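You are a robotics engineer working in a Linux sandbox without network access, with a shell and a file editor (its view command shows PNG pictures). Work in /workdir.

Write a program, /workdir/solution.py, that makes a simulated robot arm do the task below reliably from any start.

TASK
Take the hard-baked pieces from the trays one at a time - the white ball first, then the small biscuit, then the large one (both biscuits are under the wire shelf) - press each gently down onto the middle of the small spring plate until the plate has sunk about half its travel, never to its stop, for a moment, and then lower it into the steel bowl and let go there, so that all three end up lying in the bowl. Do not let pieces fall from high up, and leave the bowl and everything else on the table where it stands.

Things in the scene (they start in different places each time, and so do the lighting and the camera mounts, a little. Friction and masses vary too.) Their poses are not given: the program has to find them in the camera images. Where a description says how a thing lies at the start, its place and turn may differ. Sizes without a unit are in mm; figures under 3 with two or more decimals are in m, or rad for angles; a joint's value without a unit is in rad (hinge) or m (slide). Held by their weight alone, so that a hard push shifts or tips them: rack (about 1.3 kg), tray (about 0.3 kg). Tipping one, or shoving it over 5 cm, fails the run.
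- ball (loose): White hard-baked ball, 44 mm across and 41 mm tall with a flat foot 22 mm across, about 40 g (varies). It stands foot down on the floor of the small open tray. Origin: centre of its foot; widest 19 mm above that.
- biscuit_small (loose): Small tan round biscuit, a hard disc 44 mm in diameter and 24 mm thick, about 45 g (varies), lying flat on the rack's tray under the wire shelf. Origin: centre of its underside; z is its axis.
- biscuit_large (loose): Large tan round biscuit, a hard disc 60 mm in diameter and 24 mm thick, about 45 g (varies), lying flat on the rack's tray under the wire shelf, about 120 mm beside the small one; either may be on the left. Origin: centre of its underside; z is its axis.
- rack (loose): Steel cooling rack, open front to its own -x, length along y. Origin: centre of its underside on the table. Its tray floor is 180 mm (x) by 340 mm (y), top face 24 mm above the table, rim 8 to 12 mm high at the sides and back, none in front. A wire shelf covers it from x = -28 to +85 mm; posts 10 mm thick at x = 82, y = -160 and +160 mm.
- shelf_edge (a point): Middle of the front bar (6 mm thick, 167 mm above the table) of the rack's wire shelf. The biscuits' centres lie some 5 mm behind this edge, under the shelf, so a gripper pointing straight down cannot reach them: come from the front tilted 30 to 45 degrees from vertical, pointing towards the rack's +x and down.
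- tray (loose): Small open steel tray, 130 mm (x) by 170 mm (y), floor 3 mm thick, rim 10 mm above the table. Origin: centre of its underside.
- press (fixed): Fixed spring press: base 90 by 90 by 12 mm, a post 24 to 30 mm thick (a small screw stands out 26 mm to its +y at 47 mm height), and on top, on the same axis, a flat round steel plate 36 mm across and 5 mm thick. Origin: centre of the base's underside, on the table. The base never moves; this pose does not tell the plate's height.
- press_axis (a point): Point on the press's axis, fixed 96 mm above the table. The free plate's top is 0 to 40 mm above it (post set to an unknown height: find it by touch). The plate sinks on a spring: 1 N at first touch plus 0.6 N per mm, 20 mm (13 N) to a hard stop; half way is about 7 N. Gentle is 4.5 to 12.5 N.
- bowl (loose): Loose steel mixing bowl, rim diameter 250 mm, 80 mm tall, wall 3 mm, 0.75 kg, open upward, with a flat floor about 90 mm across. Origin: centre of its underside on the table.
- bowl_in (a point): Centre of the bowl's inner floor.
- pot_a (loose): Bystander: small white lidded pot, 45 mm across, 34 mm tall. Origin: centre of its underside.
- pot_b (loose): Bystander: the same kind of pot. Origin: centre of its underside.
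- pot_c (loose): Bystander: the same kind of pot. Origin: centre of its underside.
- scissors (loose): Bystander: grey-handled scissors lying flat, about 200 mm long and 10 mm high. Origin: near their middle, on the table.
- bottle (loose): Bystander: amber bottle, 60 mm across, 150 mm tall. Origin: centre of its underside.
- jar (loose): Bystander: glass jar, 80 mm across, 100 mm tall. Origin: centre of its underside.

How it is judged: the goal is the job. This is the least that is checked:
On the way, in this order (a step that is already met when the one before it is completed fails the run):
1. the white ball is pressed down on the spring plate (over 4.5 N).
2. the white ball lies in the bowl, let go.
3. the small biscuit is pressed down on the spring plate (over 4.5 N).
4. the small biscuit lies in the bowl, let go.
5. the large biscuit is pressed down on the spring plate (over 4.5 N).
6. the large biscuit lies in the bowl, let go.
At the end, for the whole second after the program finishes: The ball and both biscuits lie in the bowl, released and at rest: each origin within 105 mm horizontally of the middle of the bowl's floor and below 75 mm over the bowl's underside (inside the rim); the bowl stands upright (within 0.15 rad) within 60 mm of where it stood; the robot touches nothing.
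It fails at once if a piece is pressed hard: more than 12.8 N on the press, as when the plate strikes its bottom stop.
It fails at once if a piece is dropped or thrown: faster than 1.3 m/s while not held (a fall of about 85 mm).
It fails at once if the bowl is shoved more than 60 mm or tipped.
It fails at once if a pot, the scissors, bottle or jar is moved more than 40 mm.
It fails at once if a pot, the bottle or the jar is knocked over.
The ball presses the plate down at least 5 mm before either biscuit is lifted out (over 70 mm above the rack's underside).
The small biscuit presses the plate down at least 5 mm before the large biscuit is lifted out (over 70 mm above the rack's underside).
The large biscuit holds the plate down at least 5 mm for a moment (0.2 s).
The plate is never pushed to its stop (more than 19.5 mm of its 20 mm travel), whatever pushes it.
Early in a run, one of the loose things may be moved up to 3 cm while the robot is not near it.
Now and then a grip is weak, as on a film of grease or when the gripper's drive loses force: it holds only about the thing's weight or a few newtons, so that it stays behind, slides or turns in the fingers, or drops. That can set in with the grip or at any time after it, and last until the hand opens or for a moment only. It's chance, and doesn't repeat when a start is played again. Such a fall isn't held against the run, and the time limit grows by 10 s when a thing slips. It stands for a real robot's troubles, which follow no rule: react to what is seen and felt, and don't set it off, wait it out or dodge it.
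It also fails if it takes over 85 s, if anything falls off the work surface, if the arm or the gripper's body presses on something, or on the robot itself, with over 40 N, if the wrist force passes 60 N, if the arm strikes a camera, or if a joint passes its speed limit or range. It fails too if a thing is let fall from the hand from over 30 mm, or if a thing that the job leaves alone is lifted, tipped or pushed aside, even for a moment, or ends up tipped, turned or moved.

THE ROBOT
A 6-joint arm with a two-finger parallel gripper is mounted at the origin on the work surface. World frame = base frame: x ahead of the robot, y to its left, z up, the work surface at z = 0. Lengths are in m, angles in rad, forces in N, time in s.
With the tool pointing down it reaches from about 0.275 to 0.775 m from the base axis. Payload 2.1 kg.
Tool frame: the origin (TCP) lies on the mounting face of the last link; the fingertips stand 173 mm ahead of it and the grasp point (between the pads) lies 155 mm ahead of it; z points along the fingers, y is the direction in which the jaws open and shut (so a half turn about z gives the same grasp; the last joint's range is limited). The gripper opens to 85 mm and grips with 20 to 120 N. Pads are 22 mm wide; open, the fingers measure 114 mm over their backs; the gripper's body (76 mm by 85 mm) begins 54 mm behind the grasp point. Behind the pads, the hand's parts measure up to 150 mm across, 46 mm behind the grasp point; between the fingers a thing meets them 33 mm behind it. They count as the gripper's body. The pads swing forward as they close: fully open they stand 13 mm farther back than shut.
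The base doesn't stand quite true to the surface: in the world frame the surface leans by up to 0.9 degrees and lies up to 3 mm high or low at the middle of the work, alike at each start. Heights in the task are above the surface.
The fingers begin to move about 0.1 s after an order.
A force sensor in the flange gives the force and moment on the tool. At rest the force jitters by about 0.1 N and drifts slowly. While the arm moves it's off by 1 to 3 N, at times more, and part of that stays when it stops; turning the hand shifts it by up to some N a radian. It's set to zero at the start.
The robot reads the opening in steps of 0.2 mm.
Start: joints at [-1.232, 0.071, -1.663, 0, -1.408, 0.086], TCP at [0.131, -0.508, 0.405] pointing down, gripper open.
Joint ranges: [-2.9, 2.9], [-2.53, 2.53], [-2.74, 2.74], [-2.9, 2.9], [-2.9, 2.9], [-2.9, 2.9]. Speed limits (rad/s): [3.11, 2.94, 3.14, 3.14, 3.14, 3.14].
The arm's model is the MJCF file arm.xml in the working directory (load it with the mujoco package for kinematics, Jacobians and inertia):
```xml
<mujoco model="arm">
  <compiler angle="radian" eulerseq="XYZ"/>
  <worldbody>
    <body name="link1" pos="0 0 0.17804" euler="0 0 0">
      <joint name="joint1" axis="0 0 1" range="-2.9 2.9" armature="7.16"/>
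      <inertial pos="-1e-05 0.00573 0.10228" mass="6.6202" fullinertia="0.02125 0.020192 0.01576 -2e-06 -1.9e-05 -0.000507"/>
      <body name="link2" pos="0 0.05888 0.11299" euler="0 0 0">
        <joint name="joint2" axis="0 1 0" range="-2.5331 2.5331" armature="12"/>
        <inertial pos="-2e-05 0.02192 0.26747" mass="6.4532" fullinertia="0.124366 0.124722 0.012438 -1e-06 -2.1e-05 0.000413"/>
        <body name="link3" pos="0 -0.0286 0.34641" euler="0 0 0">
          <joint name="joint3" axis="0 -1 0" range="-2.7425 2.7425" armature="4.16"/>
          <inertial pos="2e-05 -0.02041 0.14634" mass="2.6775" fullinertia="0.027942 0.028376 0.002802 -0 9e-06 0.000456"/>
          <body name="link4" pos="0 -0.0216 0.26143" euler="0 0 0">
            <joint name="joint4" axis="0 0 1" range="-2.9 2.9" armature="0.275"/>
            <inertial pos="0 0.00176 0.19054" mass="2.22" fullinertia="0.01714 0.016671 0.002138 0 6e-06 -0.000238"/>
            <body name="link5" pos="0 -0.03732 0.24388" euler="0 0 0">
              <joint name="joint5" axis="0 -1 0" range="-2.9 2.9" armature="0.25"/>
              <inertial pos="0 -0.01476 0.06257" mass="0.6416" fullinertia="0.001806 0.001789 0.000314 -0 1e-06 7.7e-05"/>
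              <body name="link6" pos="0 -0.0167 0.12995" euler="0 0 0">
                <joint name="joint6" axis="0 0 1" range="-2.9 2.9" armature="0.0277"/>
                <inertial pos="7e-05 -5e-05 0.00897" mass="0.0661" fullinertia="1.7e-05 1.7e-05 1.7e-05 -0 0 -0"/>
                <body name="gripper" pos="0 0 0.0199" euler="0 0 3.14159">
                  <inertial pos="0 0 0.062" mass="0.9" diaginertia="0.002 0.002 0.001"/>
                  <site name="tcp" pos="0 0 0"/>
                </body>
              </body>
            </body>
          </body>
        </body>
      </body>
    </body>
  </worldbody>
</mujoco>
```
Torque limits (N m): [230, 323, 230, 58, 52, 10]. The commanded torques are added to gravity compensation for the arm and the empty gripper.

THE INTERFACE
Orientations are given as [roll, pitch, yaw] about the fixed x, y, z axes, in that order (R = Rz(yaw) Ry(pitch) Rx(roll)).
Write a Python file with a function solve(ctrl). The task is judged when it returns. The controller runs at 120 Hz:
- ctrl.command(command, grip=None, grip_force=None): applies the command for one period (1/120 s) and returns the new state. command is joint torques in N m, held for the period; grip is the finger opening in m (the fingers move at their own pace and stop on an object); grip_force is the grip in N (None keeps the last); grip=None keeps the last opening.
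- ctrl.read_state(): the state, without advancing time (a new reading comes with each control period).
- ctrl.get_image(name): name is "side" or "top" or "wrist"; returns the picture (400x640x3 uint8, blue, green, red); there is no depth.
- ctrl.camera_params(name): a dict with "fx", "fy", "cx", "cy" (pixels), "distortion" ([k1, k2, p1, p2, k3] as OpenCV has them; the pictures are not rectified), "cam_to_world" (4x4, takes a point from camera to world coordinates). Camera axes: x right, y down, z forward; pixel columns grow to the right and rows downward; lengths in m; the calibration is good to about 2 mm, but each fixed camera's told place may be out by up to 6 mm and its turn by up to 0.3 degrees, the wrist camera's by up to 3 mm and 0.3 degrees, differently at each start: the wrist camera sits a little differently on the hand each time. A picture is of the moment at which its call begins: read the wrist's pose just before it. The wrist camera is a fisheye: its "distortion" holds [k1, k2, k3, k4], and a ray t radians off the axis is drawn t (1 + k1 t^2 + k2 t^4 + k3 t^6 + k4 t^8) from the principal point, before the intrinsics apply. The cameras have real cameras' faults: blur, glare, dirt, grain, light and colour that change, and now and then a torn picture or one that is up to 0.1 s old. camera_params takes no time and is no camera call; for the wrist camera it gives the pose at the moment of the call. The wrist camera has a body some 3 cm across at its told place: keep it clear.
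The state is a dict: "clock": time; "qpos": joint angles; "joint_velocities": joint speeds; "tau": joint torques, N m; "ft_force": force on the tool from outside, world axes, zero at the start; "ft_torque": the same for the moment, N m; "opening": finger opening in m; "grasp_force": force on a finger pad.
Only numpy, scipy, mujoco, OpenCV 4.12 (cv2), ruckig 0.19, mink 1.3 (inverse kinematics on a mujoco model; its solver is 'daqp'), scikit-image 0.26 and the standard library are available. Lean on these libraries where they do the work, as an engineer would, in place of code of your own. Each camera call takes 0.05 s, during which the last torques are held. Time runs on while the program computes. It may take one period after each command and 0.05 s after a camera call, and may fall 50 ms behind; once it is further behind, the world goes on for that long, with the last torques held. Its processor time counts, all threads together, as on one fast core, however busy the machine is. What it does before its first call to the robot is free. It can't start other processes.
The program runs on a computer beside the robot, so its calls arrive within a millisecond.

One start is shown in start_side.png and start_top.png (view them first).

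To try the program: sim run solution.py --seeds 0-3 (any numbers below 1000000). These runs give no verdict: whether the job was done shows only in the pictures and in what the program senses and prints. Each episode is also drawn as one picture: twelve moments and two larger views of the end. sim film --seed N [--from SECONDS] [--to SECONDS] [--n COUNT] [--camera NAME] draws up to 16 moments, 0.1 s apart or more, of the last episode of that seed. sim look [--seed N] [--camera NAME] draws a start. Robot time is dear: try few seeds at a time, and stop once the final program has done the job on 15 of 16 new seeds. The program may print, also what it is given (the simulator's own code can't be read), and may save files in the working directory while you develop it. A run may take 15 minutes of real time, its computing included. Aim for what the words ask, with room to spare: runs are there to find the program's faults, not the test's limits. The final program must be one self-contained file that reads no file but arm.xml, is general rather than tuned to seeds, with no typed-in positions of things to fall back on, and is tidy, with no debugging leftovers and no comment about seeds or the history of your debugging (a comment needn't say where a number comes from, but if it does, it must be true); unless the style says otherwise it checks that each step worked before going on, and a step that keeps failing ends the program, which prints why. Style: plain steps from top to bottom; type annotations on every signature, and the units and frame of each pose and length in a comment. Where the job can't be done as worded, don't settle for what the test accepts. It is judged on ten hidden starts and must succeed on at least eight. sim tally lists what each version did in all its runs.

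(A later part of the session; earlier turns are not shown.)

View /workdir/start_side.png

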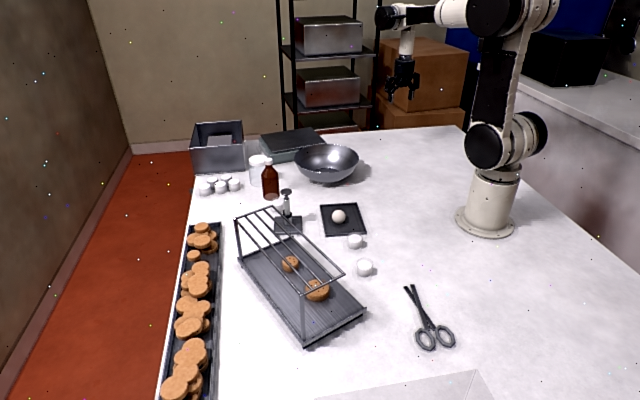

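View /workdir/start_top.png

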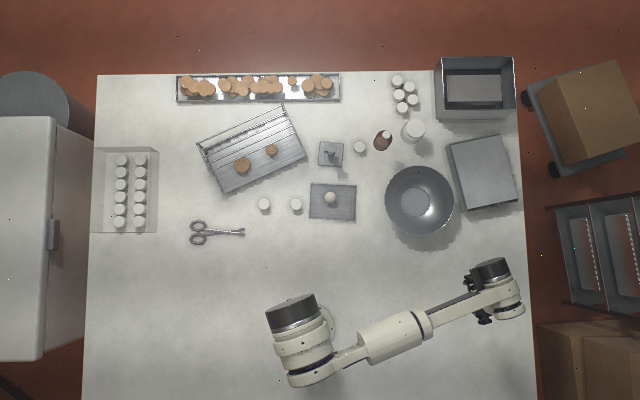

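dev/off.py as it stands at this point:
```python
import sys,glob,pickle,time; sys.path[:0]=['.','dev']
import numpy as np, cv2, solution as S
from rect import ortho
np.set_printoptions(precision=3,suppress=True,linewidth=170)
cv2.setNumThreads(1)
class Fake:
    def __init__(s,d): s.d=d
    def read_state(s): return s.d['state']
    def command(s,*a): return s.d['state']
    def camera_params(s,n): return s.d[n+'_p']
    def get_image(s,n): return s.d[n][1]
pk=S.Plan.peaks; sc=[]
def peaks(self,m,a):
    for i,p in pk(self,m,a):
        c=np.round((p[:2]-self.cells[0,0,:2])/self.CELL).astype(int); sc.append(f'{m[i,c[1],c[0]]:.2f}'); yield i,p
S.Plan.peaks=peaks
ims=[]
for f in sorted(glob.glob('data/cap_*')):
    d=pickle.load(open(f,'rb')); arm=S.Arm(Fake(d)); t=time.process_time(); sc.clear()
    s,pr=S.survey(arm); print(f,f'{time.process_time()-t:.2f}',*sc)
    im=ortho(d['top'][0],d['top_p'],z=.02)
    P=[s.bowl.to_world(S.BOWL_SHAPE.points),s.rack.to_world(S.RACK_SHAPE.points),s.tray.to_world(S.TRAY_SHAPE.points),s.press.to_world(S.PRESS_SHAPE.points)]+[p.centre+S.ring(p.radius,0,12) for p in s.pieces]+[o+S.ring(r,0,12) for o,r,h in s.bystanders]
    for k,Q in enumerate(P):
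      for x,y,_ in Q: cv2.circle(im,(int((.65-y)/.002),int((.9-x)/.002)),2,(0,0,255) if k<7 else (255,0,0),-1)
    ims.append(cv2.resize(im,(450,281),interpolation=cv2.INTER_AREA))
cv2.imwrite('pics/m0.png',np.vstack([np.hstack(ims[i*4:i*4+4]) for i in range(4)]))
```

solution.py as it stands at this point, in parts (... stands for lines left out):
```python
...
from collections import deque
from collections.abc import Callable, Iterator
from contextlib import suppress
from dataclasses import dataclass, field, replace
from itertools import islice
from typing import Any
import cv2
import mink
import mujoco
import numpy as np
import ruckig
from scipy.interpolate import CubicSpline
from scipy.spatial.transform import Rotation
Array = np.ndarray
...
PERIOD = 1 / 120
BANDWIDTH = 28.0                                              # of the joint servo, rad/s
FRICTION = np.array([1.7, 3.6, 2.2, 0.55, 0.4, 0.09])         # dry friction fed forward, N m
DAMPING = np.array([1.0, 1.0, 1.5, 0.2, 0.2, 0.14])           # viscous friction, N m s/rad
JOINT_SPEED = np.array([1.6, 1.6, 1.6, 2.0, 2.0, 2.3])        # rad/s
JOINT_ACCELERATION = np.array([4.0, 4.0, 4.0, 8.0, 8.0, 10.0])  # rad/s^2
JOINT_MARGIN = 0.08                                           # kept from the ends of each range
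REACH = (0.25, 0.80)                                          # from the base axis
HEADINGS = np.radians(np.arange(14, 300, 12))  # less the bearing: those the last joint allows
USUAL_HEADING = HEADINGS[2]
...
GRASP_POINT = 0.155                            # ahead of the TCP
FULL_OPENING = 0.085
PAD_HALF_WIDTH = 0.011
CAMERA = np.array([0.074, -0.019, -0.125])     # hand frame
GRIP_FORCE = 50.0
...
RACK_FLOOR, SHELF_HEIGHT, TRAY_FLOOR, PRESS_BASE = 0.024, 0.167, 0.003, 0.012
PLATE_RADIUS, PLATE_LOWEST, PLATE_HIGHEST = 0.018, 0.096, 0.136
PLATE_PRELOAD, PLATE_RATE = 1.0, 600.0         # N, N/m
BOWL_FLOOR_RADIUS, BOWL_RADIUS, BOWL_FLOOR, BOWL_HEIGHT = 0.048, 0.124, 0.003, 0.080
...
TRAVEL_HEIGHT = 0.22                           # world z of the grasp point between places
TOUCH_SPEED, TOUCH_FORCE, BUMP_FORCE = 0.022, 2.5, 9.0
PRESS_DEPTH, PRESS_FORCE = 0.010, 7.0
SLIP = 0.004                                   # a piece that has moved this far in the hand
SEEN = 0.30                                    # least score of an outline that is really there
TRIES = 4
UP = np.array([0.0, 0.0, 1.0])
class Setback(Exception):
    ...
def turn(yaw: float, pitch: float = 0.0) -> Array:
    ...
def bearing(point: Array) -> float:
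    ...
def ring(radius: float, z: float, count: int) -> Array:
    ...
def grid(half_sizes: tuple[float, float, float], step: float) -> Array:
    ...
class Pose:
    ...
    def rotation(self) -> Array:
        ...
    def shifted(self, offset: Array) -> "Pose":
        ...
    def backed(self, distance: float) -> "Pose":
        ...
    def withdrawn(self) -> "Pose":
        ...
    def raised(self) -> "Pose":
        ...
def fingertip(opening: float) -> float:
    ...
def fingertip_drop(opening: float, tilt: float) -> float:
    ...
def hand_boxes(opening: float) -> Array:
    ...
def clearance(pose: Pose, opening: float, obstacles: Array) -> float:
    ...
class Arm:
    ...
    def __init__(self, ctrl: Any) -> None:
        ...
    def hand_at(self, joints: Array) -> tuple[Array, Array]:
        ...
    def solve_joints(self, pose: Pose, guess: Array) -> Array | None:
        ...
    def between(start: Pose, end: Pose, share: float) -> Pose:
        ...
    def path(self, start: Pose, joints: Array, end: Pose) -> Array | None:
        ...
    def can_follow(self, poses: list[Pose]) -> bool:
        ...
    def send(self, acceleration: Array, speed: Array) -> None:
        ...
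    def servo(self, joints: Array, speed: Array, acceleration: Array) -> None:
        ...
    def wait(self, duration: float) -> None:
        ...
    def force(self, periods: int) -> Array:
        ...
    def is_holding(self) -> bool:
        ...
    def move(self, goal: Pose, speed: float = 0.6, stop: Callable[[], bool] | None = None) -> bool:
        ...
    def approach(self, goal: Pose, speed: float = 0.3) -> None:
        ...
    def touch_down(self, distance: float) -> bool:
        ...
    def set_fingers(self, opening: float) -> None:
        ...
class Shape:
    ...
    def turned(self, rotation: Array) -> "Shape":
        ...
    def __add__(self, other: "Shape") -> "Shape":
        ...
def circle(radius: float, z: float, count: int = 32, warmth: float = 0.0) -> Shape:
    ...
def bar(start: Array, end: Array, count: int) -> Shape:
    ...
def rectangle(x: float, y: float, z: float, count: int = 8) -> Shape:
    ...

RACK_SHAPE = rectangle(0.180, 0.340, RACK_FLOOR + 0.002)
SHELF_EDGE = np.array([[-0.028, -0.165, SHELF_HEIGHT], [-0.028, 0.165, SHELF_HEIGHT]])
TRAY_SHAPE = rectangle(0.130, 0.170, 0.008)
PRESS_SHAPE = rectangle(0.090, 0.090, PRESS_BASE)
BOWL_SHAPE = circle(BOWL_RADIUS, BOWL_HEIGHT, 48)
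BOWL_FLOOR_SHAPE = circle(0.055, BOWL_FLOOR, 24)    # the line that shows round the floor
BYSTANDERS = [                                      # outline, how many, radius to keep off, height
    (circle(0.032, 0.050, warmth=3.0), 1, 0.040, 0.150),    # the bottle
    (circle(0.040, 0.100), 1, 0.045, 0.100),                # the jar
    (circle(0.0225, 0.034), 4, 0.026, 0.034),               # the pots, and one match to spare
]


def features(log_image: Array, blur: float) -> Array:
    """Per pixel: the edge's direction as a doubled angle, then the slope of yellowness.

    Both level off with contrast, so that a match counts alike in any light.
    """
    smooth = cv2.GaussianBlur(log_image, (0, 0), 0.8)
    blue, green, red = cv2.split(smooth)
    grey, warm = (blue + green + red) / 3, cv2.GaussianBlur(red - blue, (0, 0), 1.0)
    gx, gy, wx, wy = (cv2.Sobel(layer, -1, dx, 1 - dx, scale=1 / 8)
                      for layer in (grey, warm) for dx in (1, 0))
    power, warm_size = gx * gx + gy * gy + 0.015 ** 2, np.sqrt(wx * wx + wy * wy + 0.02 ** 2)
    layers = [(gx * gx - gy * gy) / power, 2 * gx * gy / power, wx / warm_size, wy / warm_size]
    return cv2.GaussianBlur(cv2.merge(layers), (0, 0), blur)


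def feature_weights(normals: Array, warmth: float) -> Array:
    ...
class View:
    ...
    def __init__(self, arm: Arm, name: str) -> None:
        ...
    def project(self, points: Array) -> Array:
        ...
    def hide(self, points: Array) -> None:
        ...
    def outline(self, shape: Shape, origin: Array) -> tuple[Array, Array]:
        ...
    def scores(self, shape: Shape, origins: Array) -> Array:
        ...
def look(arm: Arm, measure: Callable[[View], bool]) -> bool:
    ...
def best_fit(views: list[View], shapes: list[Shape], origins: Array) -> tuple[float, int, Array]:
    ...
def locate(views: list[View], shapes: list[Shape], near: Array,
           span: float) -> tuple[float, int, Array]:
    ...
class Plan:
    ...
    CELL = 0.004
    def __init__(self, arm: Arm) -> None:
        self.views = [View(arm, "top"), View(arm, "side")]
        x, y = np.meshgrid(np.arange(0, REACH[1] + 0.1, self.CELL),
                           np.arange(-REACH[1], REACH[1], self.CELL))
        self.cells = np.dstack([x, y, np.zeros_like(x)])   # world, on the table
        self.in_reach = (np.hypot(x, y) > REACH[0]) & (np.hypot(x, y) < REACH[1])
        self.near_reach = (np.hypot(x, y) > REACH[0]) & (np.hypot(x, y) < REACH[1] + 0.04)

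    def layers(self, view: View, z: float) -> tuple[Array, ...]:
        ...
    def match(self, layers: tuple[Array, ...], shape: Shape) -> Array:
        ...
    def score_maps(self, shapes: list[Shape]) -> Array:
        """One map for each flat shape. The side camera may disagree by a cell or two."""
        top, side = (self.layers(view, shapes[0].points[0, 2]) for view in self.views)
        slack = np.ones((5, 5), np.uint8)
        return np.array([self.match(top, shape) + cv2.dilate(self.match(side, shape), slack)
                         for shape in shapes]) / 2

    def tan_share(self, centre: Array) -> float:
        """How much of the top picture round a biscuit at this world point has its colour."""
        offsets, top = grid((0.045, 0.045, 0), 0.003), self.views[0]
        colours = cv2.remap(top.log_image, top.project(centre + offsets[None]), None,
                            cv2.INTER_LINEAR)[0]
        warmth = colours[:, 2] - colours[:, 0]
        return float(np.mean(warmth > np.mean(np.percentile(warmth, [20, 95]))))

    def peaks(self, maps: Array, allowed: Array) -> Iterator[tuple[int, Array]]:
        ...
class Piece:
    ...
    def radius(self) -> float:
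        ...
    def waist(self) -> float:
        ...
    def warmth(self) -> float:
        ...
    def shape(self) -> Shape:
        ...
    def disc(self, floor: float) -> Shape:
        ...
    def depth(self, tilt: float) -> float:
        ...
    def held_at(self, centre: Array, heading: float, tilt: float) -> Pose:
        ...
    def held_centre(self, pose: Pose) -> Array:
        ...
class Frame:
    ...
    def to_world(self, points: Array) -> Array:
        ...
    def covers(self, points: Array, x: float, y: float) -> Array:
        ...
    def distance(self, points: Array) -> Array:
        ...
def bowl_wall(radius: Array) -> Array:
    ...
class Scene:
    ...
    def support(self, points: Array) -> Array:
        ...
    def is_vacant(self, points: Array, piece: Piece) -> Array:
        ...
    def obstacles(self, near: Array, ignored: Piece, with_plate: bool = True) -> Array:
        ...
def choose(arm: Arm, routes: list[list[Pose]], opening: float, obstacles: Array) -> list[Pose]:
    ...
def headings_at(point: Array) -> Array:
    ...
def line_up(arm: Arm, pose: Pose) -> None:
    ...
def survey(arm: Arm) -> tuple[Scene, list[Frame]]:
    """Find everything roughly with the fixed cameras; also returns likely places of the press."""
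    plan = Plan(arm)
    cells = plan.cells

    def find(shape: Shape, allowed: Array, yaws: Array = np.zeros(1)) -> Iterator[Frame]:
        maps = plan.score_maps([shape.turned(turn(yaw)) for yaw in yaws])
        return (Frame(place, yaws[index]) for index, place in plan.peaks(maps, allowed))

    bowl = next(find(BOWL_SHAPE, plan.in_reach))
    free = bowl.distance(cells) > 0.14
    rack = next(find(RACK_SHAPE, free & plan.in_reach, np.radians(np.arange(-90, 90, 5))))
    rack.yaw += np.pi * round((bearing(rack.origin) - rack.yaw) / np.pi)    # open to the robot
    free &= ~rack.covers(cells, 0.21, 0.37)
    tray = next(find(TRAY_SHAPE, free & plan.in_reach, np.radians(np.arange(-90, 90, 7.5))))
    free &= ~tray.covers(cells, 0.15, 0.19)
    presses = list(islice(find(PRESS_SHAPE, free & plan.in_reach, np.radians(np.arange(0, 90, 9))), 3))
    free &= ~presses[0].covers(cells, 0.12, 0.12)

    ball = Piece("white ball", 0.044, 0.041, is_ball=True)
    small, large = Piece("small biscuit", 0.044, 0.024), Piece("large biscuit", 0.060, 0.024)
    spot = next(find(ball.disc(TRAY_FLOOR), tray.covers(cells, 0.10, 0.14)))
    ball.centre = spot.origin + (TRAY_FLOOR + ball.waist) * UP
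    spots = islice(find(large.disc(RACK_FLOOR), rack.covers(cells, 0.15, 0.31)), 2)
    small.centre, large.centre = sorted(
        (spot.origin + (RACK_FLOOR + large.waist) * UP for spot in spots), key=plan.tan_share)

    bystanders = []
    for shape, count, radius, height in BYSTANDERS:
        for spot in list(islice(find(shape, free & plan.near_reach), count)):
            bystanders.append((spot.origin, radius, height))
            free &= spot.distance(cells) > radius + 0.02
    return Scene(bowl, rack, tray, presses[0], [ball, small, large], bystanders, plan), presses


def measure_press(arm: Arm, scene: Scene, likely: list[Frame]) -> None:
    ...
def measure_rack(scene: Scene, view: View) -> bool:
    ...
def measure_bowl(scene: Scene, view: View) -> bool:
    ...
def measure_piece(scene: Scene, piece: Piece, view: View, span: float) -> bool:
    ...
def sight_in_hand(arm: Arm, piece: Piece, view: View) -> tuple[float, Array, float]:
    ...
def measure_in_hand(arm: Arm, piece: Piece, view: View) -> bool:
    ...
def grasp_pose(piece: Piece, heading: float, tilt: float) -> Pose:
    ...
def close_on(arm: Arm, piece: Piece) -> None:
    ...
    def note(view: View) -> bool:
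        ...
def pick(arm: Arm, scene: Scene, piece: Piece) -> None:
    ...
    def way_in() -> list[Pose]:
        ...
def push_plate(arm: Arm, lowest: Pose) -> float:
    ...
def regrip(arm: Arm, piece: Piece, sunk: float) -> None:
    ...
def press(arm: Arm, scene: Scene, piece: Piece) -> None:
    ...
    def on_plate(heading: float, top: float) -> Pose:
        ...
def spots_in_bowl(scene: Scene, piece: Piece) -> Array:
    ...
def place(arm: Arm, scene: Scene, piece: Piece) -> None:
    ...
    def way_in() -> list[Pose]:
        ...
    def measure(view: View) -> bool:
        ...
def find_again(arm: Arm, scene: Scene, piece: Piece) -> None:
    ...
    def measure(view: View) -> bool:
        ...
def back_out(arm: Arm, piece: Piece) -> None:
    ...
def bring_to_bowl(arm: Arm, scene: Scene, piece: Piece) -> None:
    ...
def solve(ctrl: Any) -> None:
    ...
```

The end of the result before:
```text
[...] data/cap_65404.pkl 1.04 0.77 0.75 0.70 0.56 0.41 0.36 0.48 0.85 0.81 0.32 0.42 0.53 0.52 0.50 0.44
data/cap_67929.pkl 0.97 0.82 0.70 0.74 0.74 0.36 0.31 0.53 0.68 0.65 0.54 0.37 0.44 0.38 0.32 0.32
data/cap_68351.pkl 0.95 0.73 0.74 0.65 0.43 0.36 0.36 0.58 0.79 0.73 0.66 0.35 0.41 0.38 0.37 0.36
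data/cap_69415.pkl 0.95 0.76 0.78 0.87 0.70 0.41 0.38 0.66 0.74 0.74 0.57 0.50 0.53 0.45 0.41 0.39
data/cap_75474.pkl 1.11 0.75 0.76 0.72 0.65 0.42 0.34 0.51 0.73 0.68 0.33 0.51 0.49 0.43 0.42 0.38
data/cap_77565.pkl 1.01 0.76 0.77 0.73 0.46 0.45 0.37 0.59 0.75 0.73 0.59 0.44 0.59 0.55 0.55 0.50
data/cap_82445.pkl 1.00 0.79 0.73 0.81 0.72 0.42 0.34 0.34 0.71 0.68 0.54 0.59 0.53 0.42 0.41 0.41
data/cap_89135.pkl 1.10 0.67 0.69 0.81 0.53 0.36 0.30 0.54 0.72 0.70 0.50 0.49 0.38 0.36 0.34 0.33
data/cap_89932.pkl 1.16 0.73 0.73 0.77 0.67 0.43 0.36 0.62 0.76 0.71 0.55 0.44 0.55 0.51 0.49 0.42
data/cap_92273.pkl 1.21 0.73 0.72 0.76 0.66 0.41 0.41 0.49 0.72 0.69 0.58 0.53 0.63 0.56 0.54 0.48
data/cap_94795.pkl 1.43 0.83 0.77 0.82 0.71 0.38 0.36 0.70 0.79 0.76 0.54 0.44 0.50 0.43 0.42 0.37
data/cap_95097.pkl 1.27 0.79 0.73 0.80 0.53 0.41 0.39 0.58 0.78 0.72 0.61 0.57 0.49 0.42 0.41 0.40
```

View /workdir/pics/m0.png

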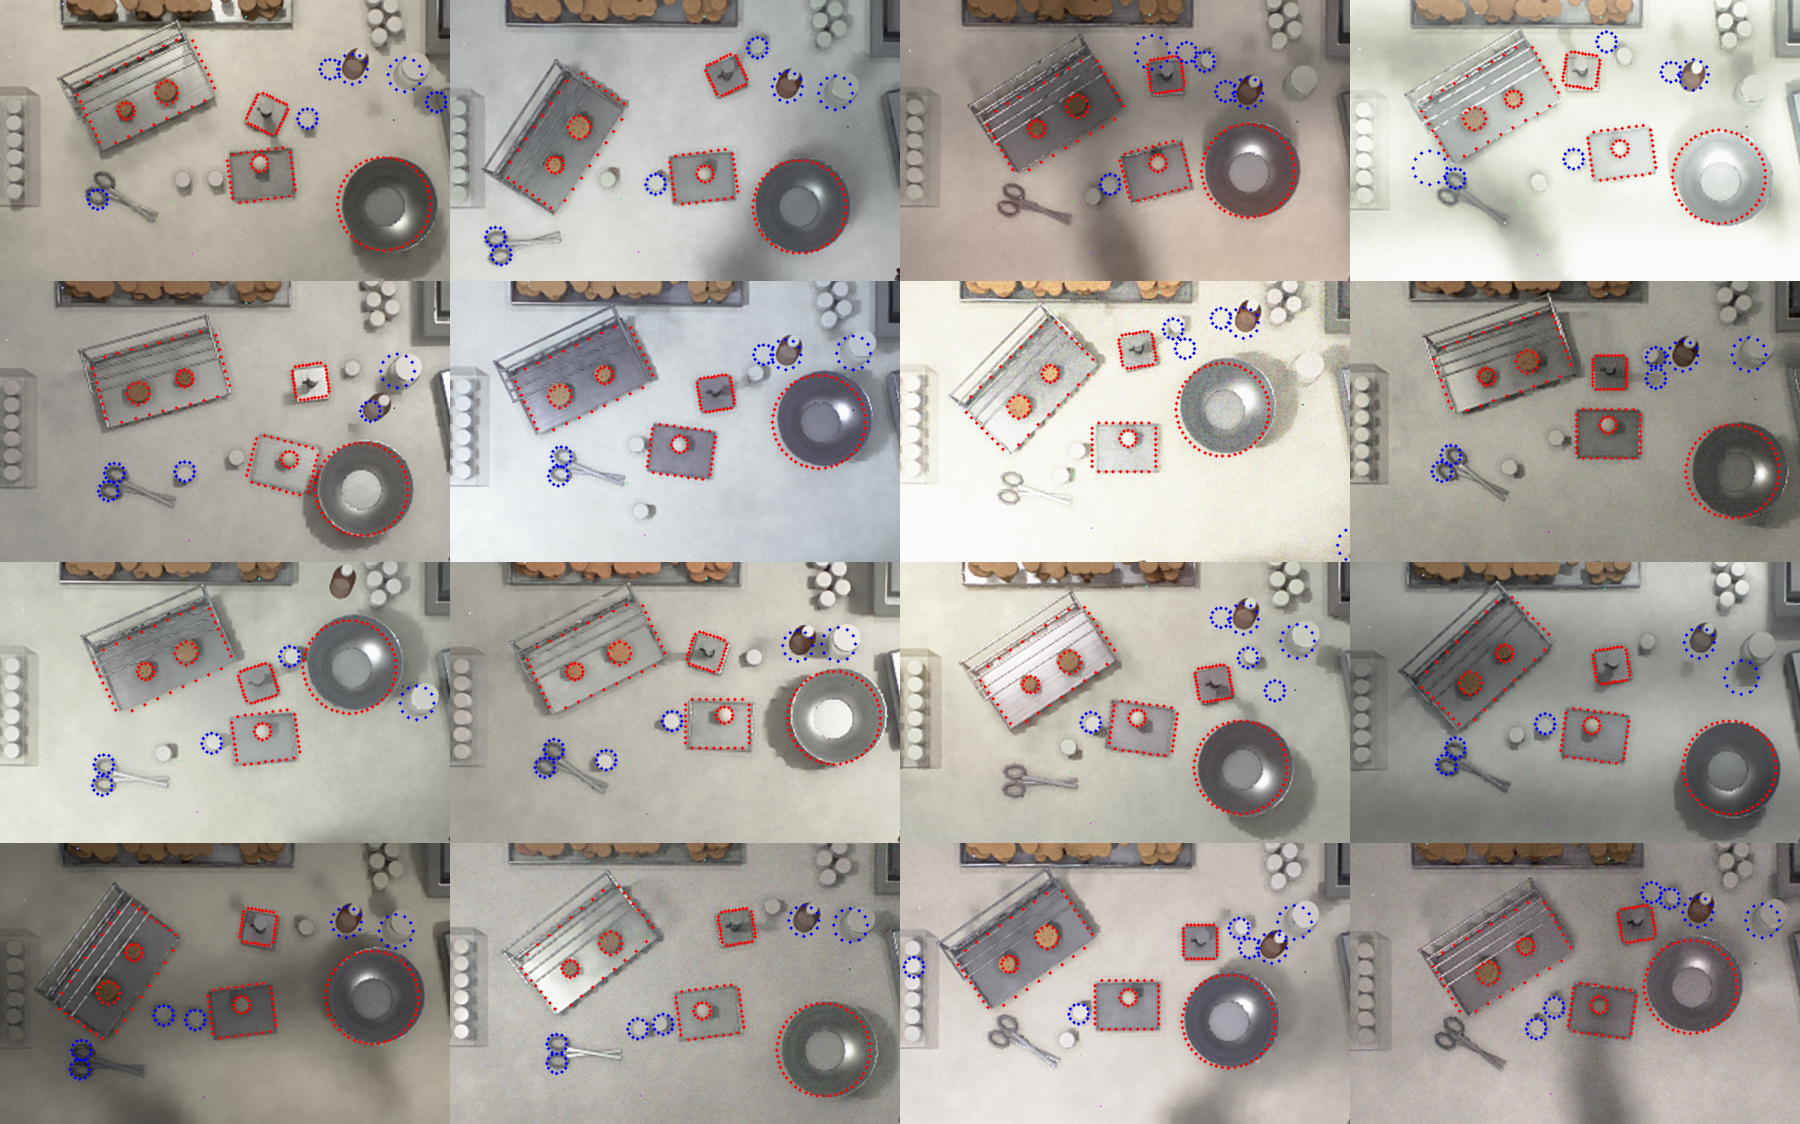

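```bash
cd /workdir; python - <<'E'
s=open('solution.py').read()
def rep(a,b,n=1):
    global s
    assert s.count(a)>=1,a
    s=s.replace(a,b)
a=s.index("BYSTANDERS = ["); b=s.index("def features(")
s=s[:a]+'''BOTTLE_SHAPE = cylinder(0.030, 0.0, 0.115, warmth=2.0)
JAR_SHAPE = cylinder(0.040, 0.0, 0.100)
POT_SHAPE = cylinder(0.0225, 0.0, 0.034)


'''+s[b:]
rep('''def bar(''','''def cylinder(radius: float, bottom: float, top: float, warmth: float = 0.0) -> Shape:
    return Shape(np.r_[ring(radius, bottom, 48), ring(radius, top, 48)], None, warmth)


def bar(''')
rep('''    def tan_share''','''    def solid_map(self, shape: Shape) -> Array:
        """The score of a solid standing at each cell, worked out for every other cell."""
        cells, wanted = self.cells[::2, ::2], self.near_reach[::2, ::2]
        top, side = np.zeros((2, *wanted.shape), np.float32)
        for layer, view in zip((top, side), self.views):
            layer[wanted] = view.scores(shape, cells[wanted])
        both = np.sqrt(np.maximum(top, 0) * np.maximum(cv2.dilate(side, np.ones((3, 3), np.uint8)), 0))
        return np.kron(both, np.ones((2, 2)))[None, :len(self.cells), :self.cells.shape[1]]

    def tan_share''')
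a=s.index("    for shape, count, radius, height in BY"); b=s.index("    return Scene(bowl")
s=s[:a]+'''    for shape, count, radius, height in ((BOTTLE_SHAPE, 1, 0.036, 0.150), (JAR_SHAPE, 1, 0.045, 0.100), (POT_SHAPE, 3, 0.026, 0.034)):
        for _, spot in list(islice(plan.peaks(plan.solid_map(shape), free), count)):
            bystanders.append((spot, radius, height))
            free &= Frame(spot).distance(cells) > radius + 0.02
'''+s[b:]
rep("(np.hypot(x, y) < REACH[1] + 0.04)","(np.hypot(x, y) < REACH[1] + 0.12)")
open('solution.py','w').write(s)
E
OMP_NUM_THREADS=1 python dev/off.py | cut -d' ' -f1,2,12-
```

View /workdir/pics/m0.png

```text
data/cap_54768.pkl 2.83 0.60 0.37 0.52 0.46 0.40
data/cap_57982.pkl 2.83 0.63 0.38 0.47 0.45 0.44
data/cap_59040.pkl 2.11 0.63 0.33 0.55 0.54 0.49
data/cap_64950.pkl 2.10 0.59 0.30 0.57 0.49 0.41
data/cap_65404.pkl 2.11 0.34 0.34 0.59 0.59 0.50
data/cap_67929.pkl 1.83 0.61 0.35 0.47 0.44 0.31
data/cap_68351.pkl 1.98 0.59 0.33 0.45 0.45 0.41
data/cap_69415.pkl 1.58 0.69 0.33 0.54 0.48 0.46
data/cap_75474.pkl 1.89 0.58 0.42 0.49 0.46 0.43
data/cap_77565.pkl 2.20 0.62 0.40 0.59 0.58 0.55
data/cap_82445.pkl 2.32 0.66 0.49 0.54 0.50 0.45
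data/cap_89135.pkl 2.40 0.60 0.32 0.43 0.42 0.35
data/cap_89932.pkl 1.62 0.62 0.36 0.56 0.50 0.43
data/cap_92273.pkl 1.82 0.57 0.38 0.57 0.54 0.52
data/cap_94795.pkl 1.64 0.56 0.44 0.50 0.49 0.46
data/cap_95097.pkl 1.99 0.66 0.36 0.49 0.46 0.46
```

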